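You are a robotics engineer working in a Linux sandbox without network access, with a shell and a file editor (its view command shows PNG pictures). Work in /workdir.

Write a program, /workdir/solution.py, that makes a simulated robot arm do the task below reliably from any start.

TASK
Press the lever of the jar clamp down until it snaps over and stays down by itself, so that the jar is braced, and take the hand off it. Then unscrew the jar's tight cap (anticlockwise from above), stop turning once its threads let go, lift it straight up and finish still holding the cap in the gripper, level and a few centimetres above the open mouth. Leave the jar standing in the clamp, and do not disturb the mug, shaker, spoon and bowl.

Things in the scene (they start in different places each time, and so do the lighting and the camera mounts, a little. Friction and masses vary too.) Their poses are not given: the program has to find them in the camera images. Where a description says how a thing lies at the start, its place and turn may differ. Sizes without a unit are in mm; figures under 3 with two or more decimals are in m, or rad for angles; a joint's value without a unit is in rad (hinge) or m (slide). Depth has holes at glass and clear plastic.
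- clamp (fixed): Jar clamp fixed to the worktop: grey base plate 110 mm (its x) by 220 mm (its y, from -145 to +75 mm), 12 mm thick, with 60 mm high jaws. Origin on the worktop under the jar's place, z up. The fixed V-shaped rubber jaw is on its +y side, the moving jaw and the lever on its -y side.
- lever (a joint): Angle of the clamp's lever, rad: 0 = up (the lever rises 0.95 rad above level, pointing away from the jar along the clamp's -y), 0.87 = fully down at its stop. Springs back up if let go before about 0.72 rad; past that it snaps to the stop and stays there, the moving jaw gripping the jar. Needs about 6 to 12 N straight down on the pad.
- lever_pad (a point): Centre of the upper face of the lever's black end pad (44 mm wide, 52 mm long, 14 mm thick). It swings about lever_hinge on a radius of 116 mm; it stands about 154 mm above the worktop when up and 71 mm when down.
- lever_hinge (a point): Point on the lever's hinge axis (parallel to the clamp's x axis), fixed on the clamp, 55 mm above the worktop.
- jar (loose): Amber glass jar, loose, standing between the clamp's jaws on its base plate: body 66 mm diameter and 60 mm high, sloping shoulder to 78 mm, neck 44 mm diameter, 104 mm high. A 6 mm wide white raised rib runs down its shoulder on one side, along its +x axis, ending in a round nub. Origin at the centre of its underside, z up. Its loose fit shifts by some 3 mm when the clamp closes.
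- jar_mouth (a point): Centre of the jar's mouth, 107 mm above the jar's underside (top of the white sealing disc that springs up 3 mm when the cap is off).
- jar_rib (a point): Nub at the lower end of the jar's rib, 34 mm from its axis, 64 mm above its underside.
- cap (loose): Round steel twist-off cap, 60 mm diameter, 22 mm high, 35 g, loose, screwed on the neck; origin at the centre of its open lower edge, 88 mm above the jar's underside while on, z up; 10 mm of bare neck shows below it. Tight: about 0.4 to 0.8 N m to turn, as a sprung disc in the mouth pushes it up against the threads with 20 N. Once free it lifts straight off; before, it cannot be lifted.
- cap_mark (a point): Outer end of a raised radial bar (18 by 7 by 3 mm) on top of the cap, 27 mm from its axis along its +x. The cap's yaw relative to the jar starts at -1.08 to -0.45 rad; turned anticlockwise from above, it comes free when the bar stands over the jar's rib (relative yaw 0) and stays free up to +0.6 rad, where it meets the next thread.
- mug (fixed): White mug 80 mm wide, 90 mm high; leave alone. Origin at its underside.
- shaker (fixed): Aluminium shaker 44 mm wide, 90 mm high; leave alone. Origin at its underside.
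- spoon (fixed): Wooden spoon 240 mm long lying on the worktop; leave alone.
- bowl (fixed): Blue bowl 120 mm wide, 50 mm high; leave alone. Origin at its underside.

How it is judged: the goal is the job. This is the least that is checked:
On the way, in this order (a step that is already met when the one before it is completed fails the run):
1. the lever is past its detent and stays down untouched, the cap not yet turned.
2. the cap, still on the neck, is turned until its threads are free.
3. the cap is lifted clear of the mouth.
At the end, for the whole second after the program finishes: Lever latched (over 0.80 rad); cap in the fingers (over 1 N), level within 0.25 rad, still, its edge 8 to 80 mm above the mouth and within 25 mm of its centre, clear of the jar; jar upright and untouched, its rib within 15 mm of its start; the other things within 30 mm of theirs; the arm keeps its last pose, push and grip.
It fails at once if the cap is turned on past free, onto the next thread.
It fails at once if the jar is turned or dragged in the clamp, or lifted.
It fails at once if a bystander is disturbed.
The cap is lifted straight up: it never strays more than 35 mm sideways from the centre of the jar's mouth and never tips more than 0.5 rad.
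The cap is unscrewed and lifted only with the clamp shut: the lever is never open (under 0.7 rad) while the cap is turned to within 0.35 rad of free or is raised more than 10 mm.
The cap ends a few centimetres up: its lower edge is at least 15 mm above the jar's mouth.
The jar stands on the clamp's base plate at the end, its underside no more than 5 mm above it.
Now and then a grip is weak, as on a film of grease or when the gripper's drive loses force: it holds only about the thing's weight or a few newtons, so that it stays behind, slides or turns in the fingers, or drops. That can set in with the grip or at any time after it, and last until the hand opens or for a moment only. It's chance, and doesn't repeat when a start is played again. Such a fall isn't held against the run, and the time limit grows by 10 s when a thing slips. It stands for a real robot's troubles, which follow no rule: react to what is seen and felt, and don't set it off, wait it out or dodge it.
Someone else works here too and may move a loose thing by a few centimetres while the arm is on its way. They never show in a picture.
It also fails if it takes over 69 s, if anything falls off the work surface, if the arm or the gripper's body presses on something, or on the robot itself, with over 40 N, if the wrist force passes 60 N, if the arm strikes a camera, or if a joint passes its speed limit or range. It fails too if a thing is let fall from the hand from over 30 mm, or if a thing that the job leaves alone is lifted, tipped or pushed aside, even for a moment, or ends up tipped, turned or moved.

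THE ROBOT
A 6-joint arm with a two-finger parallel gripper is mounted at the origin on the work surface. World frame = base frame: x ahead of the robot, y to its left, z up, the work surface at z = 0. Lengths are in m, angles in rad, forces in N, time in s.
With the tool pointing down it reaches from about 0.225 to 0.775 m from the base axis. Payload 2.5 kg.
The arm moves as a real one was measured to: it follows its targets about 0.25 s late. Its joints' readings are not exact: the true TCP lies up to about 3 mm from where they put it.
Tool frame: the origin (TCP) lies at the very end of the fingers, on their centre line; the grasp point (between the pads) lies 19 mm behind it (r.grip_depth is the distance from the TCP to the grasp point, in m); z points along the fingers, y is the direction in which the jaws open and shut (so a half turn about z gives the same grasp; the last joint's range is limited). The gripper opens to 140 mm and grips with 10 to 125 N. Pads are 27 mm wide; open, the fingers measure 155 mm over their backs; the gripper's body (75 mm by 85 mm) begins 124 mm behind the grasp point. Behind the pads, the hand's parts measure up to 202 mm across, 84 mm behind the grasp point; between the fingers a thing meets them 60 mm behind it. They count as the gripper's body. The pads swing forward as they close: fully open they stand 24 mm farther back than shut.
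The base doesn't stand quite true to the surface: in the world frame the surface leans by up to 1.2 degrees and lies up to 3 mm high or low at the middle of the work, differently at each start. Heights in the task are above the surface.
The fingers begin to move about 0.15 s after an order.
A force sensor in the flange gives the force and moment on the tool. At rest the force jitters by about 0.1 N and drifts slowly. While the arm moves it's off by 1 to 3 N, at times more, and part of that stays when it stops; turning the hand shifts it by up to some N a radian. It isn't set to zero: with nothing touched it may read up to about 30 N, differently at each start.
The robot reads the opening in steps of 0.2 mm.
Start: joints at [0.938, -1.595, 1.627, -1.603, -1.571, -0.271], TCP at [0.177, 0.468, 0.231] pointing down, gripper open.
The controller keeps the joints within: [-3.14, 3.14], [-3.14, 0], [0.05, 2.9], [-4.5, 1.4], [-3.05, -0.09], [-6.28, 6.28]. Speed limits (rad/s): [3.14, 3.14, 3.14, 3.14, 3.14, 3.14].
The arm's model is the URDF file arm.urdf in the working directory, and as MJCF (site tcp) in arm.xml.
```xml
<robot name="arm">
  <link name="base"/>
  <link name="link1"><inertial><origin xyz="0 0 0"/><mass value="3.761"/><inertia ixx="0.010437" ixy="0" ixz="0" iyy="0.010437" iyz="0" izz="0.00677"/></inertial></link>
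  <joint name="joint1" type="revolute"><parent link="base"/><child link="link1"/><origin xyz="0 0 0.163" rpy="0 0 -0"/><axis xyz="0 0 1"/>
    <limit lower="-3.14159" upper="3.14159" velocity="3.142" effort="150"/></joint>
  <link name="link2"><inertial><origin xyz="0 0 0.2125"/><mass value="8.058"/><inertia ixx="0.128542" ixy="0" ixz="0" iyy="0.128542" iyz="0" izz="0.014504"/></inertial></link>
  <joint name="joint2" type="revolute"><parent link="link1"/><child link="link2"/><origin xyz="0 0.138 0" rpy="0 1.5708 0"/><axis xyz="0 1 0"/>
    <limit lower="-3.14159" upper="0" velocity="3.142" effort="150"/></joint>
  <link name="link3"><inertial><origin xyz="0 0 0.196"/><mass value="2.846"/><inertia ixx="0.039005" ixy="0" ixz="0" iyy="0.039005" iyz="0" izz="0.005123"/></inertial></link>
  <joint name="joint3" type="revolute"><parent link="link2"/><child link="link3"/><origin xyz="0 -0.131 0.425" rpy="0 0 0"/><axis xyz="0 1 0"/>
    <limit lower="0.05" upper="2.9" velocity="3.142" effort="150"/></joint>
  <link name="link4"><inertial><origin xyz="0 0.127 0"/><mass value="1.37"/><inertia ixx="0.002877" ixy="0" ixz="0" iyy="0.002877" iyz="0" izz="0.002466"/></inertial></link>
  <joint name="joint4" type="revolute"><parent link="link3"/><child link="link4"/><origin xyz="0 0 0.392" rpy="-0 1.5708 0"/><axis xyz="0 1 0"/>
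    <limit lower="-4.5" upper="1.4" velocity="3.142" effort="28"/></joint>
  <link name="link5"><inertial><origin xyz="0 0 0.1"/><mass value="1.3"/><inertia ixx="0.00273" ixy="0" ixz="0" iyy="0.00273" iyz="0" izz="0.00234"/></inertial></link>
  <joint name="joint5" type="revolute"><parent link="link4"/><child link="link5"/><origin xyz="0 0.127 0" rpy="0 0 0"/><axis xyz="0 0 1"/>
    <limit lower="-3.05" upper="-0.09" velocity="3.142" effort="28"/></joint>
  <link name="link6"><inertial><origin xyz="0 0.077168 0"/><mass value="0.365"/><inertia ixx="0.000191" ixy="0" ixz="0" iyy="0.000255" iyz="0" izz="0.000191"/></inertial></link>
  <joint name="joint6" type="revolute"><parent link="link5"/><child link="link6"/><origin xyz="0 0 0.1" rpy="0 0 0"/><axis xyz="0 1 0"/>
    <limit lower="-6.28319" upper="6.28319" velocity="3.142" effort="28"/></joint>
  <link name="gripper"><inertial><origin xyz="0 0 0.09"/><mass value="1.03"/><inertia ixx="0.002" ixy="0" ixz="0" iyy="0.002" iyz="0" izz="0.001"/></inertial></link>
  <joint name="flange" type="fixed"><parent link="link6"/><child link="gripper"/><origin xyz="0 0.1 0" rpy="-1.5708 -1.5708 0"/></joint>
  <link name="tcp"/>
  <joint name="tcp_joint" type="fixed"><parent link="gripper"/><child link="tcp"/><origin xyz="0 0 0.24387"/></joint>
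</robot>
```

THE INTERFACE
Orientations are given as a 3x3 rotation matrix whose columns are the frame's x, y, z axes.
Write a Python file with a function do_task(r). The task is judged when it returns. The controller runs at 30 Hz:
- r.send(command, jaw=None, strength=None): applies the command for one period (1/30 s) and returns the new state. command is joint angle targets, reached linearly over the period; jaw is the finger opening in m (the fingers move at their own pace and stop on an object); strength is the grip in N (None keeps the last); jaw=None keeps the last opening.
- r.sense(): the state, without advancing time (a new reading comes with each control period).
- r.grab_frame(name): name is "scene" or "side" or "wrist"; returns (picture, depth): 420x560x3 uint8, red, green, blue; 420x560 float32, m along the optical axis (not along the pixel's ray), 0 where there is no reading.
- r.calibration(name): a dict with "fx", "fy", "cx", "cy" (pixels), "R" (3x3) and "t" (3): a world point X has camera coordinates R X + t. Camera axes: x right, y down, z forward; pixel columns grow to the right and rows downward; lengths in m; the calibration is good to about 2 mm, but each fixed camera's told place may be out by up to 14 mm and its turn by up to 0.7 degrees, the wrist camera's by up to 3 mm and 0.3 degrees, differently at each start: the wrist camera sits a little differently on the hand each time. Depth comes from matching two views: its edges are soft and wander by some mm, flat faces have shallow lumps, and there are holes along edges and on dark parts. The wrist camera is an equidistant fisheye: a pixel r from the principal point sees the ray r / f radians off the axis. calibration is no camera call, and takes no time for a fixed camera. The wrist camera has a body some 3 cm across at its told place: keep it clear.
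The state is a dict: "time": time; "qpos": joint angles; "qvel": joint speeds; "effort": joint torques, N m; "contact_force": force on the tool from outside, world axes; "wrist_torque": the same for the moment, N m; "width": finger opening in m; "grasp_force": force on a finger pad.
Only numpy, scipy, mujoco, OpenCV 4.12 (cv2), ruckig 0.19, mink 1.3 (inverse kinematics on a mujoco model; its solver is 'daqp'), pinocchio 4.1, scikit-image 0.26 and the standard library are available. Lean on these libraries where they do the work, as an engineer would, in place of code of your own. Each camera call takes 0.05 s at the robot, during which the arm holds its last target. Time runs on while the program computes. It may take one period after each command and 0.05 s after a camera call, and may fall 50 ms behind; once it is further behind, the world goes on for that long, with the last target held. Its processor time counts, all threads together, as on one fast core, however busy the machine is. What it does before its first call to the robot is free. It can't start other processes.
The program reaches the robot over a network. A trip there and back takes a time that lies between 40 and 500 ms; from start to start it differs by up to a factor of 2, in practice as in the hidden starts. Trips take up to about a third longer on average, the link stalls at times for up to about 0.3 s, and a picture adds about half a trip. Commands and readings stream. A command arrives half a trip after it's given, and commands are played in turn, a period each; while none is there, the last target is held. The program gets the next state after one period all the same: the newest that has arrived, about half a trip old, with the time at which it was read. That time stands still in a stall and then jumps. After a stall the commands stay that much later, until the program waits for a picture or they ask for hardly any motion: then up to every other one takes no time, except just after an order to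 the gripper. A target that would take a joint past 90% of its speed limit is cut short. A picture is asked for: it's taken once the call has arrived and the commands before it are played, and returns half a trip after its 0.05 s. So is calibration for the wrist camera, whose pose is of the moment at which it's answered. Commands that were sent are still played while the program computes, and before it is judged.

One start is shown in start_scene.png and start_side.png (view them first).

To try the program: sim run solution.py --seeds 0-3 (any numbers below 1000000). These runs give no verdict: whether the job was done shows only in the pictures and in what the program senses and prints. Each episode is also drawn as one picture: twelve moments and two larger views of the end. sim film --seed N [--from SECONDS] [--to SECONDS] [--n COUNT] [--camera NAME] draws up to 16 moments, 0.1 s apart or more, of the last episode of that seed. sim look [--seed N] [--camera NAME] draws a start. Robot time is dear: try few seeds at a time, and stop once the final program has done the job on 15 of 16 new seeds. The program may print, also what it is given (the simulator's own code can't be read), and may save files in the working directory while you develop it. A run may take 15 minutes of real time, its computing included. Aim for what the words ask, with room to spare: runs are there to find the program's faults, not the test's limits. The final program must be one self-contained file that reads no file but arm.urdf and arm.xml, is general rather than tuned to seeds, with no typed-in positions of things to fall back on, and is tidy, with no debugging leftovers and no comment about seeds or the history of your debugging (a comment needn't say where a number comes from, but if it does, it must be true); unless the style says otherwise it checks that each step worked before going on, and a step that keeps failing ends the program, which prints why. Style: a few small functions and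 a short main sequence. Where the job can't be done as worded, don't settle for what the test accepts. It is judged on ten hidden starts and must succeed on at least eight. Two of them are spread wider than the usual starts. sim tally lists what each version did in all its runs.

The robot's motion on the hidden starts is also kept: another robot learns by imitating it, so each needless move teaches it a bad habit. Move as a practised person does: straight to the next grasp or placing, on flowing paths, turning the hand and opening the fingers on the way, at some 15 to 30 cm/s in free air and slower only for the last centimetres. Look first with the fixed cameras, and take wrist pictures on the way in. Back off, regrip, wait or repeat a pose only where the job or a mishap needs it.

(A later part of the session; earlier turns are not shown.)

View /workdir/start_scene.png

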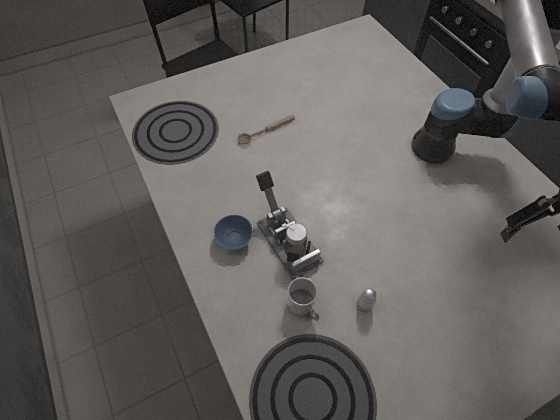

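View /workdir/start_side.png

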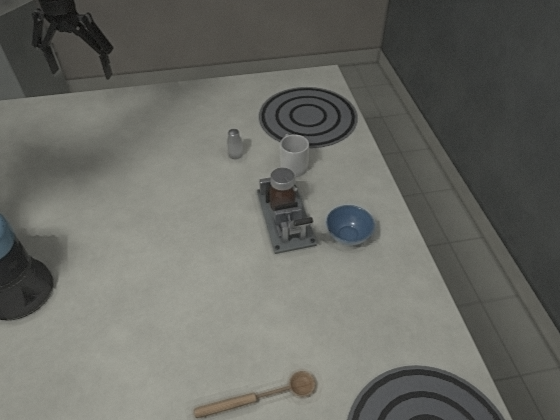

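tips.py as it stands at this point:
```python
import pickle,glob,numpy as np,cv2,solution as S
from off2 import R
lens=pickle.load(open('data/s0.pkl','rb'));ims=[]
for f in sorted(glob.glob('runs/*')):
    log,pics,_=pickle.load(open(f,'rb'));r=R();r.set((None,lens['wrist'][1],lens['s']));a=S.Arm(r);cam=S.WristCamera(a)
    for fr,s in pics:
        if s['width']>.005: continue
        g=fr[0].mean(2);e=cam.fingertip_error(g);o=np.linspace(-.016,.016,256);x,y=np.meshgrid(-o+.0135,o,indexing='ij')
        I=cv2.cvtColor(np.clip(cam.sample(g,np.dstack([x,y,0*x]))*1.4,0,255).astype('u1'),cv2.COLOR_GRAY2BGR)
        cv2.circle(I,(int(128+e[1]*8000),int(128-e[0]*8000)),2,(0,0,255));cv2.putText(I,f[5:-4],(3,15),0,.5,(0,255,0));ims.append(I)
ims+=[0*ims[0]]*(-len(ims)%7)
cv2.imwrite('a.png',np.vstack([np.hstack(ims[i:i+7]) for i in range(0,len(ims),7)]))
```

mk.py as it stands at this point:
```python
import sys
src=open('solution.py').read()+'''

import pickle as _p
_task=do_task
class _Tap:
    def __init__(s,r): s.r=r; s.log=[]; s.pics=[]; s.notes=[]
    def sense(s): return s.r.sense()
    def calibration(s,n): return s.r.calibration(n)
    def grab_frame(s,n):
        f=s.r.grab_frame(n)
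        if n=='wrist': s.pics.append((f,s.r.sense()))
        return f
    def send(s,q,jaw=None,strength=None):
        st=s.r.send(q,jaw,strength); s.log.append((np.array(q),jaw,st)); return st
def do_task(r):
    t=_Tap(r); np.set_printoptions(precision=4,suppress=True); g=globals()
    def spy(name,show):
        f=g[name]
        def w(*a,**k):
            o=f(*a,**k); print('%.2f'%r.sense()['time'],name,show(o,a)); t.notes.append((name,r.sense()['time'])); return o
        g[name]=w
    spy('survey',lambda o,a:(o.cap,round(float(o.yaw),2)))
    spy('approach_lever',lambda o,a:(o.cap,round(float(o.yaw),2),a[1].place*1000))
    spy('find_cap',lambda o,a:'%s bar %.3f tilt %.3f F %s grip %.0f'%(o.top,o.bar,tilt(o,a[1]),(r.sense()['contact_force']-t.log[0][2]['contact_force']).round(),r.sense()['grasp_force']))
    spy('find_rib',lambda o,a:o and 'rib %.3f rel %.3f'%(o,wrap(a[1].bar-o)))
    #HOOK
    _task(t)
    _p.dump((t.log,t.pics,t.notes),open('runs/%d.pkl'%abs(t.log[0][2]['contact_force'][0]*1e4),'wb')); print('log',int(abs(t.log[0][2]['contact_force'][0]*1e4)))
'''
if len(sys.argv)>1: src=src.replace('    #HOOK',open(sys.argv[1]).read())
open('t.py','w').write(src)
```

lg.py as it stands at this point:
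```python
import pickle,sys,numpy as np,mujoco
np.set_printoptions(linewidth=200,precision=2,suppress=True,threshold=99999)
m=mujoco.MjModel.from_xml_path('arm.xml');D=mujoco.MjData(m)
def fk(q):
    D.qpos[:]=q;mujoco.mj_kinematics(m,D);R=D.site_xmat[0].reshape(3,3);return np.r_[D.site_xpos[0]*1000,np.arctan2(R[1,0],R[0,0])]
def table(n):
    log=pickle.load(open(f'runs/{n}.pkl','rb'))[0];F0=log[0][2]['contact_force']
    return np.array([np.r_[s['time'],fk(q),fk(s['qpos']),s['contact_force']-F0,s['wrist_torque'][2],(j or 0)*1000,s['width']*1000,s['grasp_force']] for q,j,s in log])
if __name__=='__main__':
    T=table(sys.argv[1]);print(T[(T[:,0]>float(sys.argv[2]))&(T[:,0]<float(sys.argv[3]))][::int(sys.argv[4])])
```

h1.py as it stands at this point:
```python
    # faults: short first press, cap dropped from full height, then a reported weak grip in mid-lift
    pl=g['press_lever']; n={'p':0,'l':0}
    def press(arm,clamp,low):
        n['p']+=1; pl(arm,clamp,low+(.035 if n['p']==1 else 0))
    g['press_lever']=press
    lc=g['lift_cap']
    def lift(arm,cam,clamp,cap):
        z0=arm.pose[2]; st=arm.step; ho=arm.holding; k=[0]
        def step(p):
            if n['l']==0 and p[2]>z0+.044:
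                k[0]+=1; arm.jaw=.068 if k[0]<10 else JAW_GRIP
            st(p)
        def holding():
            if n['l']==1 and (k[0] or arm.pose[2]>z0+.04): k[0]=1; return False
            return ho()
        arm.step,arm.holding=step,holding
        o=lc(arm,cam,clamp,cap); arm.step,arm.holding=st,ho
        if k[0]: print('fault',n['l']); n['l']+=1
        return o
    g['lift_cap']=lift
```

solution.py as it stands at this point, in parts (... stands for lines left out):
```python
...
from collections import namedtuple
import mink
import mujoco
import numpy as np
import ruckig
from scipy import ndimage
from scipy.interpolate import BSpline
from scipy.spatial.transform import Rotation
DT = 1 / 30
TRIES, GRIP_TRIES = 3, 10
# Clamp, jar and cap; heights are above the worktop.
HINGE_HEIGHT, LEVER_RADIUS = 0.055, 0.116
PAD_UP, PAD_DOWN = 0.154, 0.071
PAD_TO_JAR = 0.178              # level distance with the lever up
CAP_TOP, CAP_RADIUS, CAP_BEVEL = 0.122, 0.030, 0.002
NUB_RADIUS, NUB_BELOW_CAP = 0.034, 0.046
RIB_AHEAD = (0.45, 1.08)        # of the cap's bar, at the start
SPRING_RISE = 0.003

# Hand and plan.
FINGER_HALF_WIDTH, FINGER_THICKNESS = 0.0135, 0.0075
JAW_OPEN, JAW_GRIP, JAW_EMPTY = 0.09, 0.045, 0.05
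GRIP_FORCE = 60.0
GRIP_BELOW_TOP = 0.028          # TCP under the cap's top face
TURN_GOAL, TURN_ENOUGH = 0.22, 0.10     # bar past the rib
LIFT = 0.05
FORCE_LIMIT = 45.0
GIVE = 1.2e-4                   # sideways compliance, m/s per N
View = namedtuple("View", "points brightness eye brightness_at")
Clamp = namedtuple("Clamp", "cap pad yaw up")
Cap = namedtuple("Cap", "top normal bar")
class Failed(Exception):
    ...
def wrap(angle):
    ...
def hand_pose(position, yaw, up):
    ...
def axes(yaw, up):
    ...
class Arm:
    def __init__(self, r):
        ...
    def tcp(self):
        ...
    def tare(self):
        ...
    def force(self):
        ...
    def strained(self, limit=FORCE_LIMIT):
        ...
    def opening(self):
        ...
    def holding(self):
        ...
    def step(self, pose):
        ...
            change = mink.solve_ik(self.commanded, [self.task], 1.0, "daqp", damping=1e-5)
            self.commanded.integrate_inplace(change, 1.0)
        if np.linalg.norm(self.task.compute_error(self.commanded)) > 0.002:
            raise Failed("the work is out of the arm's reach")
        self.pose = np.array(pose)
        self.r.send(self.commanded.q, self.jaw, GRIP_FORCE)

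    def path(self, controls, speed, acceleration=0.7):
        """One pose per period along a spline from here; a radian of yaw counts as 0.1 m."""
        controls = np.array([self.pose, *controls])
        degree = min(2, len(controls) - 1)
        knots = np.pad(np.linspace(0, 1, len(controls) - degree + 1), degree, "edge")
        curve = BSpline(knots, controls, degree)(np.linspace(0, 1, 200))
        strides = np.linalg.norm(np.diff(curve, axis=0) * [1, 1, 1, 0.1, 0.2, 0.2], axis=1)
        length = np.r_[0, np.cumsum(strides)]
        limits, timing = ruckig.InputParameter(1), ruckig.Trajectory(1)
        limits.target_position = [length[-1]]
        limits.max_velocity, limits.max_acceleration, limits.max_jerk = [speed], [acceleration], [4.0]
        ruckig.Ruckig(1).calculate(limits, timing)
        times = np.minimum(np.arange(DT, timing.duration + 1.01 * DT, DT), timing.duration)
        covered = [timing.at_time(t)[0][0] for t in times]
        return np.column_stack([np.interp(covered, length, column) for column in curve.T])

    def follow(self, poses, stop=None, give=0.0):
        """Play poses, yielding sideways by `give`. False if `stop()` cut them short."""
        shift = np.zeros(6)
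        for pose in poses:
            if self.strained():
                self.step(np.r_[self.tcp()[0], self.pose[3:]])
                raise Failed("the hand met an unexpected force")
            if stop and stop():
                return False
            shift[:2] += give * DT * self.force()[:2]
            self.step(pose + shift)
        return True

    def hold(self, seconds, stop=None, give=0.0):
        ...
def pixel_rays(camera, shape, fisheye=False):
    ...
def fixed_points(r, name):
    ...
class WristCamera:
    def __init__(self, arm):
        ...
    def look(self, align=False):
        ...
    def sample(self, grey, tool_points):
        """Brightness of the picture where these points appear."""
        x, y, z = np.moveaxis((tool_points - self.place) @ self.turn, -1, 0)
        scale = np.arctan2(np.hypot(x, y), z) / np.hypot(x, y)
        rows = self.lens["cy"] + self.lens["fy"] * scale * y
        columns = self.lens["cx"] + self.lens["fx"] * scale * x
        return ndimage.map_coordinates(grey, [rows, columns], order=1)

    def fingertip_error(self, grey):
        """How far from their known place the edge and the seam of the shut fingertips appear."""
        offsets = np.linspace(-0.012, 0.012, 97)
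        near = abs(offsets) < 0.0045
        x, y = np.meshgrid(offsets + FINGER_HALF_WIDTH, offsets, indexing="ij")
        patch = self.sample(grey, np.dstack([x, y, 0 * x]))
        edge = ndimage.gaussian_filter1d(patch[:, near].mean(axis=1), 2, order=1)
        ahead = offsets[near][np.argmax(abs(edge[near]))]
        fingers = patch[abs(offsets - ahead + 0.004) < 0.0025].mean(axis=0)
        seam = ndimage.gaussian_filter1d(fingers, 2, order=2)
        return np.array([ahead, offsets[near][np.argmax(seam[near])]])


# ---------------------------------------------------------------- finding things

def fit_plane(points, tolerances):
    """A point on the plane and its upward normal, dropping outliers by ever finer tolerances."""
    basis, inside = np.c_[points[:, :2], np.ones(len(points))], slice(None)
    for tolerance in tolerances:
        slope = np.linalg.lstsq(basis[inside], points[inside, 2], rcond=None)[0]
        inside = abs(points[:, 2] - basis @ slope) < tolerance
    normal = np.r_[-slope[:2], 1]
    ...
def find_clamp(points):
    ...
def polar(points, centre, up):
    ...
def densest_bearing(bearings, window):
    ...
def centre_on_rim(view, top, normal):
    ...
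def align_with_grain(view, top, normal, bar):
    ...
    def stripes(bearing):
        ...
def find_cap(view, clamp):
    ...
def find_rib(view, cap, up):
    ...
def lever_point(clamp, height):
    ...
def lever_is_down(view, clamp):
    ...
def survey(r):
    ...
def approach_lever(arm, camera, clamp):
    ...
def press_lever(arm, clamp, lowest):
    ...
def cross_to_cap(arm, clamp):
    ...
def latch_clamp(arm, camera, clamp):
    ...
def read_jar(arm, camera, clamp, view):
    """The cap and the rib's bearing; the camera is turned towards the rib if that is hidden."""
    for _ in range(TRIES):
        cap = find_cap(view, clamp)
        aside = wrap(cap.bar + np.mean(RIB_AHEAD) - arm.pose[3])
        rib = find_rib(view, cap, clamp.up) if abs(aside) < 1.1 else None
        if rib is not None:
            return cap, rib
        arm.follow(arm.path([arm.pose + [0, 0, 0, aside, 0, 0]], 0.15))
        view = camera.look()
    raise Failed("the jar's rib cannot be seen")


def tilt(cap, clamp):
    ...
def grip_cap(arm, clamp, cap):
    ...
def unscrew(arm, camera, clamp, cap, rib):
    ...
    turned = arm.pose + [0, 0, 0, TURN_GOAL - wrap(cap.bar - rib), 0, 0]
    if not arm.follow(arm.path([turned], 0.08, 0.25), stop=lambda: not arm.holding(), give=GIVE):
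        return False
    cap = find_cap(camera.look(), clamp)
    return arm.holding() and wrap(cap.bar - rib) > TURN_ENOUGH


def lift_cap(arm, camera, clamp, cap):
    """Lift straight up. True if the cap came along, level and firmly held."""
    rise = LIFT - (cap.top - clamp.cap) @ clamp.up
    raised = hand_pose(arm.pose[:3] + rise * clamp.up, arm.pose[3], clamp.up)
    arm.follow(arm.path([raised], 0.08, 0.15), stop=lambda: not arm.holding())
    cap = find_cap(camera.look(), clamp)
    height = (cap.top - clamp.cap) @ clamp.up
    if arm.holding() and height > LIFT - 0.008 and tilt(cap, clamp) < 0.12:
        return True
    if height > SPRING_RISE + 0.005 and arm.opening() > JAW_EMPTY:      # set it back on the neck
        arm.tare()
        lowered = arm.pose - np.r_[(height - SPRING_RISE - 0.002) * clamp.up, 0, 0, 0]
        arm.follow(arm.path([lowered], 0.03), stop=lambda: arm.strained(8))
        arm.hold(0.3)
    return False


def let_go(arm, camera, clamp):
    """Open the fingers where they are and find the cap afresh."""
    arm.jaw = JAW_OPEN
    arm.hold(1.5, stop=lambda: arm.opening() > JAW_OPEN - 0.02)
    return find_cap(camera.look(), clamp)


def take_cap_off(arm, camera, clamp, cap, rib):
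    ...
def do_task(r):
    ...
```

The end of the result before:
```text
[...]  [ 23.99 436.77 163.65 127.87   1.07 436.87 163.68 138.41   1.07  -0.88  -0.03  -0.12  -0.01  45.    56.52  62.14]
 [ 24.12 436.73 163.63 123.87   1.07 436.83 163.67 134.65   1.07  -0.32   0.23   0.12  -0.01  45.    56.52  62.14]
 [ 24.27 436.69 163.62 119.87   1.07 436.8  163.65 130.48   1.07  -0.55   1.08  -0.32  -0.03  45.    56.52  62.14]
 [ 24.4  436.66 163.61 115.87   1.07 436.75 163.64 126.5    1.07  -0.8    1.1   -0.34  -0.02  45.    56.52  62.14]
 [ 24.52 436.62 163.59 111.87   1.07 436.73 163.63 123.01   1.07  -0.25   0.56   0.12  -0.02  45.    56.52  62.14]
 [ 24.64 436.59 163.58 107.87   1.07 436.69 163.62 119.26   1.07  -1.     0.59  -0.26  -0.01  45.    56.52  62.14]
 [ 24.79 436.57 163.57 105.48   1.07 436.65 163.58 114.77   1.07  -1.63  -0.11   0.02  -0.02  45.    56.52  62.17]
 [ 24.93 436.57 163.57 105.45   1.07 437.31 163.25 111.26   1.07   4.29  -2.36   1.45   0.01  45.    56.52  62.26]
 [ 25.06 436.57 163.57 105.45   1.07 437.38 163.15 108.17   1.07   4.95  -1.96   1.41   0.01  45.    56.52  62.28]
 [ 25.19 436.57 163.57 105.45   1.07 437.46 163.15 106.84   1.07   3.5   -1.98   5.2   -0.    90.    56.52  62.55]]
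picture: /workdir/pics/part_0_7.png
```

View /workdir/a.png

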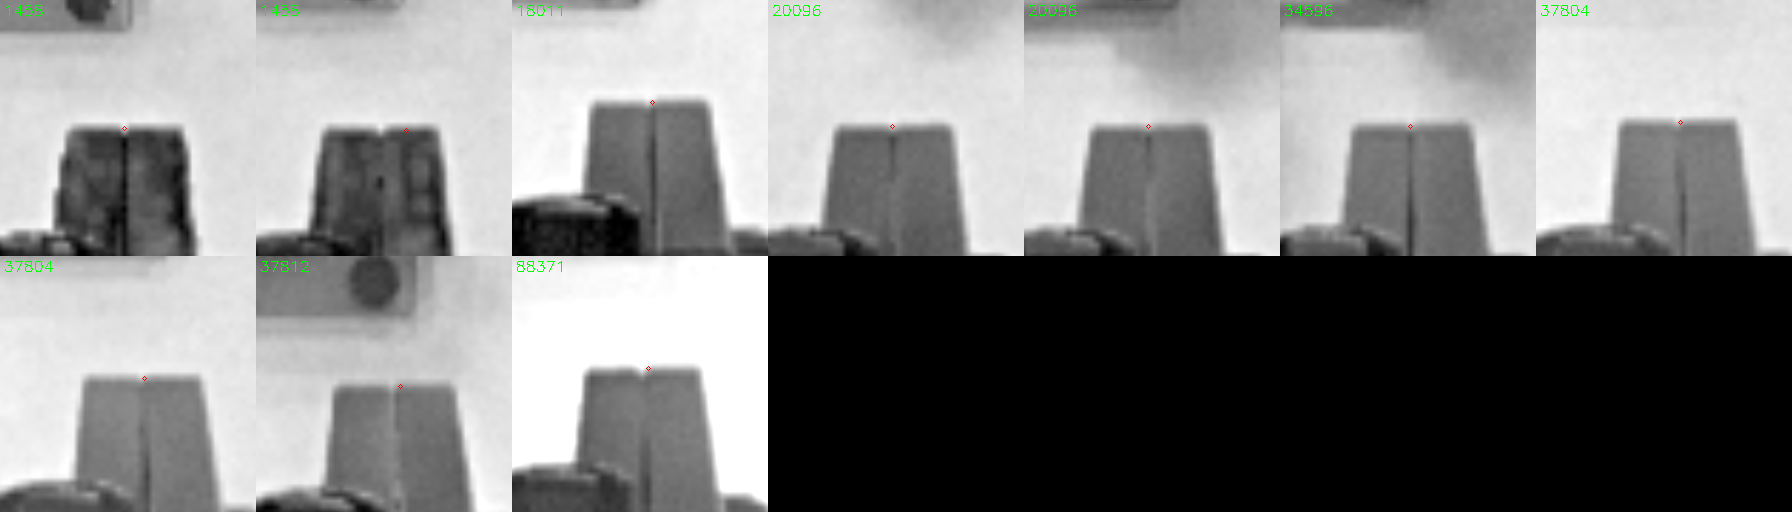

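```bash
cd /workdir; python - <<'E'
s=open('solution.py').read()
a=s.index('    def fingertip_error');b=s.index('# ---------------------------------------------------------------- finding')
s=s[:a]+'''    def fingertip_error(self, grey):
        """How far from their known place the end and the backs of the shut fingertips appear."""
        offsets = np.linspace(-0.014, 0.014, 113)
        near = offsets[abs(offsets) < 0.005]
        x, y = np.meshgrid(offsets + FINGER_HALF_WIDTH, offsets, indexing="ij")
        patch = self.sample(grey, np.dstack([x, y, 0 * x]))

        def edge(profile, places):
            return np.interp(places, offsets, ndimage.gaussian_filter1d(profile, 2, order=1))

        ahead = near[np.argmax(edge(patch[:, abs(offsets) < 0.004].mean(axis=1), near))]
        tips = patch[abs(offsets - ahead + 0.003) < 0.002].mean(axis=0)
        backs = edge(tips, near + FINGER_THICKNESS) - edge(tips, near - FINGER_THICKNESS)
        return np.array([ahead, near[np.argmax(backs)]])


'''+s[b:]
a=s.index('def lift_cap');b=s.index('def let_go')
s=s[:a]+'''def carry(arm, clamp, cap, height):
    """The upright hand pose that puts the held cap this far above its screwed-on place."""
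    rise = height - (cap.top - clamp.cap - arm.tcp()[0] + arm.pose[:3]) @ clamp.up
    return hand_pose(arm.pose[:3] + rise * clamp.up, arm.pose[3], clamp.up)


def set_back(arm, clamp, cap):
    """Lower a poorly held cap over the neck, slowly from the rim on, as it may catch there."""
    over_rim, seated = carry(arm, clamp, cap, MOUTH_RISE + 0.003), carry(arm, clamp, cap, 0.006)
    arm.tare()
    for goal, speed in ((over_rim, 0.05), (seated, 0.007)):
        if goal[2] < arm.pose[2]:
            if not arm.follow(arm.path([goal], speed), stop=lambda: arm.strained(5)):
                return arm.relax()


def lift_cap(arm, camera, clamp, cap):
    """Lift straight up. True if the cap came along, level and firmly held."""
    for _ in range(TRIES):
        arm.follow(arm.path([carry(arm, clamp, cap, LIFT)], 0.08, 0.15), stop=lambda: not arm.holding())
        cap = find_cap(camera.look(), clamp)
        slid = GRIP_BELOW_TOP - (cap.top - arm.tcp()[0]) @ clamp.up
        if not arm.holding() or slid > 0.008 or tilt(cap, clamp) > 0.12:
            break
        if (cap.top - clamp.cap) @ clamp.up > LIFT - 0.008:
            return True
    if arm.opening() > JAW_EMPTY:
        set_back(arm, clamp, cap)
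    return False


'''+s[b:]
s=s.replace('SPRING_RISE = 0.003','MOUTH_RISE = 0.019              # lift at which the cap\'s edge is level with the mouth')
s=s.replace('''                self.step(np.r_[self.tcp()[0], self.pose[3:]])
''','''                self.relax()
''')
s=s.replace('''    def path(self''','''    def relax(self):
        """Take back the motion that the arm has not made yet."""
        self.step(np.r_[self.tcp()[0], self.pose[3:]])

    def path(self''')
open('solution.py','w').write(s)
h=open('h1.py').read().replace("(.035 if n['p']==1 else 0)","0")
open('h2.py','w').write(h)
E
python tips.py; python mk.py h2.py; sim run t.py --seeds 7-8
```

View /workdir/a.png

```text
seed 7: ran (25.25 s)
  peaks (forces smoothed over 0.04 s; joint_speed as a share of its limit): {'wrist_N': 20.68, 'joint_speed': 0.25}
  printed:
    0.52 survey (array([0.5896, 0.1056, 0.1234]), -0.34)
    3.67 approach_lever (array([0.5993, 0.098 , 0.1236]), -0.33, array([  66.3328,    0.0574, -224.0103]))
    8.04 find_cap [0.5983 0.1067 0.1252] bar -0.783 tilt 0.012 F [-1. -4.  0.] grip 0
    8.04 find_rib rib 0.112 rel -0.894
    11.90 find_cap [0.599  0.1066 0.1264] bar 0.325 tilt 0.010 F [-4. -2. 20.] grip 60
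    13.59 find_cap [0.5979 0.1057 0.1285] bar 0.288 tilt 0.015 F [ 0. -1. -0.] grip 0
    fault 0
    The cap slipped; gripping again.
    14.56 find_cap [0.5975 0.1052 0.1281] bar 0.293 tilt 0.017 F [ 0. -1. -0.] grip 0
    17.29 find_cap [0.5978 0.1056 0.1664] bar 0.293 tilt 0.012 F [ 1. -1.  0.] grip 60
    fault 1
    The cap slipped; gripping again.
    21.24 find_cap [0.6002 0.1063 0.1284] bar 0.292 tilt 0.010 F [ 0. -1.  1.] grip 0
    23.89 find_cap [0.5986 0.1049 0.1747] bar 0.290 tilt 0.022 F [ 1. -1. -1.] grip 60
    Done: the clamp is latched and the cap is held above the mouth.
    log 20096
seed 8: ran (26.81 s)
  peaks (forces smoothed over 0.04 s; joint_speed as a share of its limit): {'wrist_N': 21.48, 'joint_speed': 0.26}
  printed:
    0.47 survey (array([0.4498, 0.149 , 0.1194]), -0.04)
    3.41 approach_lever (array([0.4427, 0.15  , 0.1232]), -0.04, array([  66.5862,    0.0573, -224.0136]))
    7.63 find_cap [0.4399 0.1608 0.1242] bar -1.134 tilt 0.013 F [-2.  6.  0.] grip 0
    7.63 find_rib rib -0.286 rel -0.848
    The cap slipped; gripping again.
    10.71 find_cap [0.4399 0.1614 0.1244] bar -0.750 tilt 0.011 F [-2.  3.  0.] grip 0
    13.38 find_cap [0.4411 0.1606 0.125 ] bar -0.080 tilt 0.012 F [-6. -2. 20.] grip 60
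    15.14 find_cap [0.4406 0.1584 0.1273] bar -0.058 tilt 0.019 F [-0.  0. -0.] grip 0
    fault 0
    The cap slipped; gripping again.
    16.06 find_cap [0.4384 0.1615 0.1271] bar -0.052 tilt 0.022 F [-0.  0. -0.] grip 0
    18.73 find_cap [0.4396 0.1609 0.164 ] bar -0.054 tilt 0.004 F [-0.  0. -1.] grip 60
    fault 1
    The cap slipped; gripping again.
    22.87 find_cap [0.4405 0.1602 0.1272] bar -0.059 tilt 0.010 F [-0.  0.  0.] grip 0
    25.46 find_cap [0.4415 0.1598 0.1734] bar -0.063 tilt 0.023 F [-0.  0. -1.] grip 60
    Done: the clamp is latched and the cap is held above the mouth.
    log 1458
seed 7 drawn, picture: /workdir/pics/film_21_7.png
seed 8 drawn, picture: /workdir/pics/film_21_8.png
2 run
```

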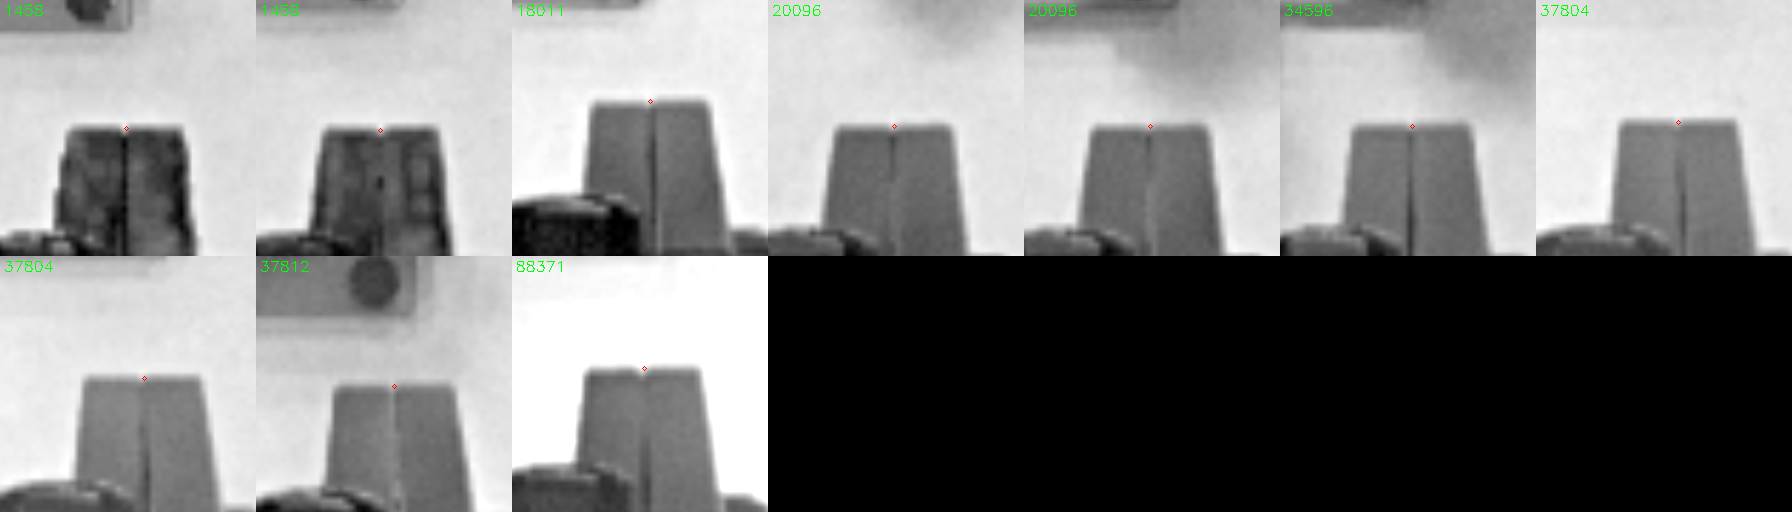

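```bash
cd /workdir; python - <<'E'
s=open('solution.py').read()
s=s.replace('''if abs(aside) < 1.1 else None
        if rib is not None:''','''if abs(aside) < 1.2 else None
        if rib is not None and abs(wrap(rib - arm.pose[3])) < 1.15:''')
open('solution.py','w').write(s)
import glob,numpy as np,cv2
from lg import table
for f in glob.glob('runs/*'):
    T=table(f[5:-4]);m=(T[:,0]>3.5)&(T[:,0]<7.5);L=T[m];F=np.linalg.norm(L[:,9:12]-T[T[:,0]<4][-1,9:12],axis=1);i=np.argmin(L[:,7])
    c=np.flatnonzero(F[:i+1]>3.5)
    print(f,'peak %.1f last contact z %.1f lowest %.1f cmd %.1f F at bottom %.1f'%(F.max(),L[c[-1],7],L[i,7],L[:,3].min(),F[i]))
T=table('18011');I=np.full((400,1400,3),255,'u1');t=T[:,0];dt=np.maximum(t[3:]-t[:-3],1e-3)
v=np.linalg.norm(T[3:,5:8]-T[:-3,5:8],axis=1)/dt;w=abs(T[3:,8]-T[:-3,8])/dt*100
for y,c in((v,(255,0,0)),(w,(0,150,0))): cv2.polylines(I,[np.c_[t[3:]*100,390-y].astype('i4')],0,c)
for k in range(14): cv2.putText(I,str(k),(k*100,15),0,.5,(0,0,0))
cv2.imwrite('a.png',I)
E
cat solution.py
```

View /workdir/a.png

```text
runs/88371.pkl peak 10.6 last contact z 109.4 lowest 80.2 cmd 79.8 F at bottom 0.6
runs/1458.pkl peak 9.9 last contact z 104.7 lowest 78.4 cmd 78.0 F at bottom 0.5
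runs/37804.pkl peak 11.9 last contact z 116.3 lowest 116.3 cmd 115.9 F at bottom 6.4
runs/34596.pkl peak 11.3 last contact z 97.0 lowest 75.4 cmd 75.0 F at bottom 0.6
runs/37812.pkl peak 10.1 last contact z 102.8 lowest 81.0 cmd 80.5 F at bottom 0.6
runs/20096.pkl peak 10.7 last contact z 101.0 lowest 74.2 cmd 73.7 F at bottom 0.3
runs/18011.pkl peak 10.0 last contact z 100.0 lowest 71.9 cmd 71.5 F at bottom 0.4
"""Latch the jar clamp, unscrew the jar's cap and hold it above the mouth.

A hand pose is (x, y, z, yaw, lean about x, lean about y) of the downward-pointing TCP.
The wrist camera sits on the side that the yaw points to. Lengths in m, angles in rad.
"""
from collections import namedtuple

import mink
import mujoco
import numpy as np
import ruckig
from scipy import ndimage
from scipy.interpolate import BSpline
from scipy.spatial.transform import Rotation

DT = 1 / 30
TRIES, GRIP_TRIES = 3, 10

# Clamp, jar and cap; heights are above the worktop.
HINGE_HEIGHT, LEVER_RADIUS = 0.055, 0.116
PAD_UP, PAD_DOWN = 0.154, 0.071
PAD_TO_JAR = 0.178              # level distance with the lever up
CAP_TOP, CAP_RADIUS, CAP_BEVEL = 0.122, 0.030, 0.002
NUB_RADIUS, NUB_BELOW_CAP = 0.034, 0.046
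RIB_AHEAD = (0.45, 1.08)        # of the cap's bar, at the start
MOUTH_RISE = 0.019              # lift at which the cap's edge is level with the mouth

# Hand and plan.
FINGER_HALF_WIDTH, FINGER_THICKNESS = 0.0135, 0.0075
JAW_OPEN, JAW_GRIP, JAW_EMPTY = 0.09, 0.045, 0.05
GRIP_FORCE = 60.0
GRIP_BELOW_TOP = 0.028          # TCP under the cap's top face
TURN_GOAL, TURN_ENOUGH = 0.22, 0.10     # bar past the rib
LIFT = 0.05
FORCE_LIMIT = 45.0
GIVE = 1.2e-4                   # sideways compliance, m/s per N

View = namedtuple("View", "points brightness eye brightness_at")
Clamp = namedtuple("Clamp", "cap pad yaw up")
Cap = namedtuple("Cap", "top normal bar")


class Failed(Exception):
    """A step cannot be done; the message says why."""


def wrap(angle):
    return (angle + np.pi) % (2 * np.pi) - np.pi


def hand_pose(position, yaw, up):
    return np.r_[position, yaw, -up[1], up[0]]


def axes(yaw, up):
    """Rows x, y, z of the frame with this heading whose z is `up`."""
    return (Rotation.from_rotvec([-up[1], up[0], 0]) * Rotation.from_euler("z", yaw)).as_matrix().T


# ---------------------------------------------------------------- arm

class Arm:
    def __init__(self, r):
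        model = mujoco.MjModel.from_xml_path("arm.xml")
        self.r = r
        self.commanded, self.measured = mink.Configuration(model), mink.Configuration(model)
        self.task = mink.FrameTask("tcp", "site", position_cost=1.0, orientation_cost=1.0)
        self.commanded.update(r.sense()["qpos"])
        position, turn = self.tcp()
        self.pose = np.r_[position, np.arctan2(turn[1, 0], turn[0, 0]), 0, 0]
        self.jaw = None
        self.tare()

    def tcp(self):
        self.measured.update(self.r.sense()["qpos"])
        frame = self.measured.get_transform_frame_to_world("tcp", "site")
        return frame.translation(), frame.rotation().as_matrix()

    def tare(self):
        self.zero = self.r.sense()["contact_force"]

    def force(self):
        return self.r.sense()["contact_force"] - self.zero

    def strained(self, limit=FORCE_LIMIT):
        return np.linalg.norm(self.force()) > limit

    def opening(self):
        return self.r.sense()["width"]

    def holding(self):
        return self.r.sense()["grasp_force"] > GRIP_FORCE / 2 and self.opening() > JAW_EMPTY

    def step(self, pose):
        turn = Rotation.from_rotvec([*pose[4:], 0]) * Rotation.from_euler("ZX", [pose[3], np.pi])
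        self.task.set_target(mink.SE3.from_rotation_and_translation(
            mink.SO3.from_matrix(turn.as_matrix()), pose[:3]))
        for _ in range(2):
            change = mink.solve_ik(self.commanded, [self.task], 1.0, "daqp", damping=1e-5)
            self.commanded.integrate_inplace(change, 1.0)
        if np.linalg.norm(self.task.compute_error(self.commanded)) > 0.002:
            raise Failed("the work is out of the arm's reach")
        self.pose = np.array(pose)
        self.r.send(self.commanded.q, self.jaw, GRIP_FORCE)

    def relax(self):
        """Take back the motion that the arm has not made yet."""
        self.step(np.r_[self.tcp()[0], self.pose[3:]])

    def path(self, controls, speed, acceleration=0.7):
        """One pose per period along a spline from here; a radian of yaw counts as 0.1 m."""
        controls = np.array([self.pose, *controls])
        degree = min(2, len(controls) - 1)
        knots = np.pad(np.linspace(0, 1, len(controls) - degree + 1), degree, "edge")
        curve = BSpline(knots, controls, degree)(np.linspace(0, 1, 200))
        strides = np.linalg.norm(np.diff(curve, axis=0) * [1, 1, 1, 0.1, 0.2, 0.2], axis=1)
        length = np.r_[0, np.cumsum(strides)]
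        limits, timing = ruckig.InputParameter(1), ruckig.Trajectory(1)
        limits.target_position = [length[-1]]
        limits.max_velocity, limits.max_acceleration, limits.max_jerk = [speed], [acceleration], [4.0]
        ruckig.Ruckig(1).calculate(limits, timing)
        times = np.minimum(np.arange(DT, timing.duration + 1.01 * DT, DT), timing.duration)
        covered = [timing.at_time(t)[0][0] for t in times]
        return np.column_stack([np.interp(covered, length, column) for column in curve.T])

    def follow(self, poses, stop=None, give=0.0):
        """Play poses, yielding sideways by `give`. False if `stop()` cut them short."""
        shift = np.zeros(6)
        for pose in poses:
            if self.strained():
                self.relax()
                raise Failed("the hand met an unexpected force")
            if stop and stop():
                return False
            shift[:2] += give * DT * self.force()[:2]
            self.step(pose + shift)
        return True

    def hold(self, seconds, stop=None, give=0.0):
        return self.follow([self.pose] * round(seconds / DT), stop, give)


# ---------------------------------------------------------------- cameras

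def pixel_rays(camera, shape, fisheye=False):
    """Camera coordinates of each pixel at unit depth."""
    rows, columns = np.indices(shape)
    x, y = (columns - camera["cx"]) / camera["fx"], (rows - camera["cy"]) / camera["fy"]
    angle = np.hypot(x, y) + 1e-9
    stretch = np.tan(angle) / angle if fisheye else 1.0
    return np.dstack([x * stretch, y * stretch, np.ones(shape)])


def fixed_points(r, name):
    depth, camera = r.grab_frame(name)[1], r.calibration(name)
    points = (pixel_rays(camera, depth.shape) * depth[..., None])[depth > 0]
    return (points - camera["t"]) @ camera["R"]


class WristCamera:
    def __init__(self, arm):
        self.arm, self.lens = arm, arm.r.calibration("wrist")
        position, turn = arm.tcp()
        self.turn = turn.T @ self.lens["R"].T                     # both in the tool frame
        self.place = turn.T @ (-self.lens["R"].T @ self.lens["t"] - position)
        self.rays = pixel_rays(self.lens, (420, 560), fisheye=True) @ self.turn.T

    def look(self, align=False):
        """A picture taken as the arm catches up. With the fingers shut, `align` trues the mount."""
        self.arm.hold(0.3)
        picture, depth = self.arm.r.grab_frame("wrist")
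        position, turn = self.arm.tcp()
        grey = picture.mean(axis=2)
        if align:
            self.place[:2] -= self.fingertip_error(grey)
        points = self.rays * depth[..., None] + self.place
        keep = (depth > 0) & (points[..., 2] > -0.06)             # not the hand's body
        return View(points[keep] @ turn.T + position, grey[keep], turn @ self.place + position,
                    lambda world: self.sample(grey, (world - position) @ turn))

    def sample(self, grey, tool_points):
        """Brightness of the picture where these points appear."""
        x, y, z = np.moveaxis((tool_points - self.place) @ self.turn, -1, 0)
        scale = np.arctan2(np.hypot(x, y), z) / np.hypot(x, y)
        rows = self.lens["cy"] + self.lens["fy"] * scale * y
        columns = self.lens["cx"] + self.lens["fx"] * scale * x
        return ndimage.map_coordinates(grey, [rows, columns], order=1)

    def fingertip_error(self, grey):
        """How far from their known place the end and the backs of the shut fingertips appear."""
        offsets = np.linspace(-0.014, 0.014, 113)
        near = offsets[abs(offsets) < 0.005]
        x, y = np.meshgrid(offsets + FINGER_HALF_WIDTH, offsets, indexing="ij")
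        patch = self.sample(grey, np.dstack([x, y, 0 * x]))

        def edge(profile, places):
            return np.interp(places, offsets, ndimage.gaussian_filter1d(profile, 2, order=1))

        ahead = near[np.argmax(edge(patch[:, abs(offsets) < 0.004].mean(axis=1), near))]
        tips = patch[abs(offsets - ahead + 0.003) < 0.002].mean(axis=0)
        backs = edge(tips, near + FINGER_THICKNESS) - edge(tips, near - FINGER_THICKNESS)
        return np.array([ahead, near[np.argmax(backs)]])


# ---------------------------------------------------------------- finding things

def fit_plane(points, tolerances):
    """A point on the plane and its upward normal, dropping outliers by ever finer tolerances."""
    basis, inside = np.c_[points[:, :2], np.ones(len(points))], slice(None)
    for tolerance in tolerances:
        slope = np.linalg.lstsq(basis[inside], points[inside, 2], rcond=None)[0]
        inside = abs(points[:, 2] - basis @ slope) < tolerance
    normal = np.r_[-slope[:2], 1]
    return points[inside].mean(axis=0), normal / np.linalg.norm(normal)


def find_clamp(points):
    """The cap and the raised pad are the two highest things, a known distance apart. Or None."""
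    reach = np.hypot(points[:, 0], points[:, 1])
    points = points[(reach > 0.22) & (reach < 0.9) & (points[:, 0] > 0)]
    floor, up = fit_plane(points[abs(points[:, 2]) < 0.06][::11], (0.02, 0.01, 0.006, 0.004, 0.004))
    height = (points - floor) @ up
    high = (height > 0.105) & (height < 0.185)
    points, height = points[high], height[high]
    cells = tuple(((points[:, :2] + 1) / 0.008).astype(int).T)
    grid = np.zeros((250, 250), bool)
    grid[cells] = True
    labels = ndimage.label(grid, np.ones((3, 3)))[0][cells]
    caps, pads = [], []
    for label in np.flatnonzero(np.bincount(labels) > 20):
        blob, top = labels == label, np.percentile(height[labels == label], 80)
        if abs(top - CAP_TOP) < 0.012:
            caps.append(points[blob & (abs(height - top) < 0.006)])
        elif top > PAD_UP - 0.012:
            pads.append(points[blob & (height > PAD_UP - 0.02)])
    pairs = [(cap, pad) for cap in caps for pad in pads
             if abs(np.linalg.norm((cap.mean(axis=0) - pad.mean(axis=0))[:2]) - PAD_TO_JAR) < 0.04]
    if not pairs:
        return None
    cap, pad = (blob.mean(axis=0) for blob in max(pairs, key=lambda pair: min(map(len, pair))))
    along = cap - pad - (cap - pad) @ up * up
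    return Clamp(cap, pad, np.arctan2(-along[0], along[1]), up)


def polar(points, centre, up):
    """Radius, bearing and height about the axis through `centre`."""
    x, y, z = axes(0, up) @ (points - centre).T
    return np.hypot(x, y), np.arctan2(y, x), z


def densest_bearing(bearings, window):
    """Mean of the largest cluster of bearings, and the number in it."""
    trials = np.arange(-np.pi, np.pi, 0.05)
    members = abs(wrap(bearings - trials[:, None])) < window
    cluster = bearings[members[np.argmax(members.sum(axis=1))]]
    return np.angle(np.exp(1j * cluster).sum()), len(cluster)


def centre_on_rim(view, top, normal):
    """Depth frays at edges, so fit the cap's far rim in the picture for the exact centre."""
    away = top - view.eye
    x, y, _ = axes(np.arctan2(away[1], away[0]), normal)
    arc = np.linspace(-1.3, 1.3, 40)
    spokes = np.outer(np.cos(arc), x) + np.outer(np.sin(arc), y)
    shifts = np.arange(-0.0025, 0.0026, 0.00025)
    centres = np.array([top + (a + 0.0015) * x + b * y for a in shifts for b in shifts])
    inner, outer = (view.brightness_at(centres[:, None] - CAP_BEVEL * normal + radius * spokes)
                    for radius in (CAP_RADIUS - 0.0005, CAP_RADIUS + 0.0005))
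    return centres[np.argmax(np.sqrt(abs(outer - inner)).sum(axis=1))]


def align_with_grain(view, top, normal, bar):
    """Refine the bar's bearing: its edges and the steel's brushing all run along it."""
    along, across = np.meshgrid(np.linspace(-0.02, 0.024, 45), np.linspace(-0.013, 0.013, 53))
    strip = np.dstack([along, across, 0 * along])

    def stripes(bearing):
        profile = view.brightness_at(top + strip @ axes(bearing, normal)).mean(axis=1)
        return np.var(np.diff(profile, 2))

    return max(bar + np.linspace(-0.18, 0.18, 25), key=stripes)


def find_cap(view, clamp):
    """Centre and normal of the cap's top face, on or above the jar, and the bearing of its bar."""
    radius, _, height = polar(view.points, clamp.cap, clamp.up)
    points, top = view.points[(radius < 0.06) & (height > -0.015)], clamp.cap
    for _ in range(3):
        radius = polar(points, top, clamp.up)[0]
        if np.sum(radius < 0.02) < 200:
            raise Failed("the cap is neither on the jar nor above it")
        middle, normal = fit_plane(points[radius < 0.02], (0.008, 0.003, 0.0015, 0.001))
        top = points[(abs((points - middle) @ normal - 0.001) < 0.003) & (radius < 0.04)].mean(axis=0)
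        top -= (top - middle) @ normal * normal
    top = centre_on_rim(view, top, normal)
    radius, bearing, height = polar(points, top, normal)
    raised = (radius > 0.012) & (radius < 0.026) & (height > 0.0015) & (height < 0.005)
    bar, count = densest_bearing(bearing[raised], 0.35)
    if count < 25:
        raise Failed("the bar on the cap cannot be seen")
    return Cap(top, normal, align_with_grain(view, top, normal, bar))


def find_rib(view, cap, up):
    """Bearing of the rib's nub: the pale patch beside the glass, ahead of the bar. Or None."""
    radius, bearing, height = polar(view.points, cap.top, up)
    there = ((abs(radius - NUB_RADIUS) < 0.005) & (abs(height + NUB_BELOW_CAP - 0.004) < 0.007)
             & (abs(wrap(bearing - cap.bar - np.mean(RIB_AHEAD))) < np.ptp(RIB_AHEAD) / 2 + 0.25))
    if there.sum() < 12:
        return None
    pale = there & (view.brightness > 0.65 * np.percentile(view.brightness[there], 95))
    rib, count = densest_bearing(bearing[pale], 0.16)
    return rib if count >= 12 else None


def lever_point(clamp, height):
    """Where the pad's centre is when it has swung to this height above the worktop."""
    _, inward, up = axes(clamp.yaw, clamp.up)
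    reach_up, reach = np.sqrt(LEVER_RADIUS ** 2 - (np.array([PAD_UP, height]) - HINGE_HEIGHT) ** 2)
    level = clamp.pad - (clamp.pad - clamp.cap) @ up * up
    return level + (reach_up - reach) * inward + (height - CAP_TOP) * up


def lever_is_down(view, clamp):
    radius, _, height = polar(view.points, lever_point(clamp, PAD_DOWN), clamp.up)
    on_pad = height[(radius < 0.015) & (height > -0.03)]
    return len(on_pad) > 30 and abs(np.median(on_pad)) < 0.008


# ---------------------------------------------------------------- steps

def survey(r):
    """Rough pose of the clamp from the fixed cameras."""
    for _ in range(TRIES):
        seen = [find_clamp(fixed_points(r, name)) for name in ("scene", "side")]
        if any(seen):
            cap, pad, yaws, _ = zip(*filter(None, seen))
            yaw = np.angle(np.exp(1j * np.array(yaws)).sum())
            return Clamp(np.mean(cap, axis=0), np.mean(pad, axis=0), yaw, np.array([0, 0, 1.0]))
    raise Failed("the fixed cameras do not show the clamp with its lever up")


def approach_lever(arm, camera, clamp):
    """Shut the fingers on the way to the lever and measure the clamp from beside it."""
    across, inward, up = axes(clamp.yaw, clamp.up)
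    spot = clamp.pad + 0.045 * inward - 0.05 * across
    spot[2] = PAD_UP + 0.06
    arm.jaw = 0.0
    arm.follow(arm.path([hand_pose(spot, clamp.yaw, up)], 0.3))
    for _ in range(TRIES):
        seen = find_clamp(camera.look(align=True).points)
        if seen:
            return seen._replace(yaw=clamp.yaw + wrap(seen.yaw - clamp.yaw))
    raise Failed("the wrist camera does not show the clamp with its lever up")


def press_lever(arm, clamp, lowest):
    """Carry the pad along its arc with the fingertips' outer edge, until it snaps away."""
    inward = axes(clamp.yaw, clamp.up)[1]
    swing = np.linspace(1.3, np.arcsin((lowest - HINGE_HEIGHT) / LEVER_RADIUS), 7)
    arc = [lever_point(clamp, HINGE_HEIGHT + LEVER_RADIUS * np.sin(a)) + FINGER_THICKNESS * inward
           for a in swing]
    arm.tare()
    poses = arm.path([hand_pose(point, clamp.yaw, clamp.up) for point in arc], 0.13)
    arm.follow([*poses, *[poses[-1]] * 8], stop=lambda: arm.strained(20))


def cross_to_cap(arm, clamp):
    """Rise off the lever and swing over the cap, opening the fingers once they are clear."""
    rise = arm.pose[:3] + 0.11 * clamp.up
    above = clamp.cap + 0.03 * clamp.up
    poses = arm.path([hand_pose(point, clamp.yaw, clamp.up) for point in (rise, above)], 0.25)
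    arm.follow(poses[:len(poses) // 2])
    arm.jaw = JAW_OPEN
    arm.follow(poses[len(poses) // 2:])


def latch_clamp(arm, camera, clamp):
    """Ends above the cap. Returns the measured clamp and the wrist view from there."""
    for attempt in range(TRIES):
        clamp = approach_lever(arm, camera, clamp)
        press_lever(arm, clamp, PAD_DOWN + 0.005 - 0.004 * attempt)
        cross_to_cap(arm, clamp)
        view = camera.look()
        if lever_is_down(view, clamp):
            return clamp, view
        print("The lever sprang back; pressing again.")
    raise Failed("the lever does not stay down")


def read_jar(arm, camera, clamp, view):
    """The cap and the rib's bearing; the camera is turned towards the rib if that is hidden."""
    for _ in range(TRIES):
        cap = find_cap(view, clamp)
        aside = wrap(cap.bar + np.mean(RIB_AHEAD) - arm.pose[3])
        rib = find_rib(view, cap, clamp.up) if abs(aside) < 1.2 else None
        if rib is not None and abs(wrap(rib - arm.pose[3])) < 1.15:
            return cap, rib
        arm.follow(arm.path([arm.pose + [0, 0, 0, aside, 0, 0]], 0.15))
        view = camera.look()
    raise Failed("the jar's rib cannot be seen")


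def tilt(cap, clamp):
    return np.linalg.norm(cap.normal - clamp.up)


def grip_cap(arm, clamp, cap):
    """Lower the open fingers round the cap and close them. True if the grip is firm."""
    axis = cap.normal if tilt(cap, clamp) > 0.06 else clamp.up
    arm.tare()
    arm.follow(arm.path([hand_pose(cap.top - GRIP_BELOW_TOP * axis, arm.pose[3], axis)], 0.12))
    arm.hold(0.13)
    arm.jaw = JAW_GRIP
    arm.hold(1.5, stop=arm.holding, give=GIVE)
    return arm.holding()


def unscrew(arm, camera, clamp, cap, rib):
    """Turn the bar a little past the rib. True if the grip held and the camera shows it there."""
    if wrap(cap.bar - rib) > TURN_ENOUGH:
        return True
    turned = arm.pose + [0, 0, 0, TURN_GOAL - wrap(cap.bar - rib), 0, 0]
    if not arm.follow(arm.path([turned], 0.08, 0.25), stop=lambda: not arm.holding(), give=GIVE):
        return False
    cap = find_cap(camera.look(), clamp)
    return arm.holding() and wrap(cap.bar - rib) > TURN_ENOUGH


def carry(arm, clamp, cap, height):
    """The upright hand pose that puts the held cap this far above its screwed-on place."""
    rise = height - (cap.top - clamp.cap - arm.tcp()[0] + arm.pose[:3]) @ clamp.up
    return hand_pose(arm.pose[:3] + rise * clamp.up, arm.pose[3], clamp.up)


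def set_back(arm, clamp, cap):
    """Lower a poorly held cap over the neck, slowly from the rim on, as it may catch there."""
    over_rim, seated = carry(arm, clamp, cap, MOUTH_RISE + 0.003), carry(arm, clamp, cap, 0.006)
    arm.tare()
    for goal, speed in ((over_rim, 0.05), (seated, 0.007)):
        if goal[2] < arm.pose[2]:
            if not arm.follow(arm.path([goal], speed), stop=lambda: arm.strained(5)):
                return arm.relax()


def lift_cap(arm, camera, clamp, cap):
    """Lift straight up. True if the cap came along, level and firmly held."""
    for _ in range(TRIES):
        arm.follow(arm.path([carry(arm, clamp, cap, LIFT)], 0.08, 0.15), stop=lambda: not arm.holding())
        cap = find_cap(camera.look(), clamp)
        slid = GRIP_BELOW_TOP - (cap.top - arm.tcp()[0]) @ clamp.up
        if not arm.holding() or slid > 0.008 or tilt(cap, clamp) > 0.12:
            break
        if (cap.top - clamp.cap) @ clamp.up > LIFT - 0.008:
            return True
    if arm.opening() > JAW_EMPTY:
        set_back(arm, clamp, cap)
    return False


def let_go(arm, camera, clamp):
    """Open the fingers where they are and find the cap afresh."""
    arm.jaw = JAW_OPEN
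    arm.hold(1.5, stop=lambda: arm.opening() > JAW_OPEN - 0.02)
    return find_cap(camera.look(), clamp)


def take_cap_off(arm, camera, clamp, cap, rib):
    for _ in range(GRIP_TRIES):
        if (grip_cap(arm, clamp, cap) and unscrew(arm, camera, clamp, cap, rib)
                and lift_cap(arm, camera, clamp, cap)):
            return
        print("The cap slipped; gripping again.")
        cap = let_go(arm, camera, clamp)
    raise Failed("the cap keeps slipping in the fingers")


def do_task(r):
    try:
        arm = Arm(r)
        camera = WristCamera(arm)
        clamp, view = latch_clamp(arm, camera, survey(r))
        cap, rib = read_jar(arm, camera, clamp, view)
        take_cap_off(arm, camera, clamp._replace(cap=cap.top), cap, rib)
        print("Done: the clamp is latched and the cap is held above the mouth.")
    except Failed as reason:
        print(f"Stopped: {reason}.")
```

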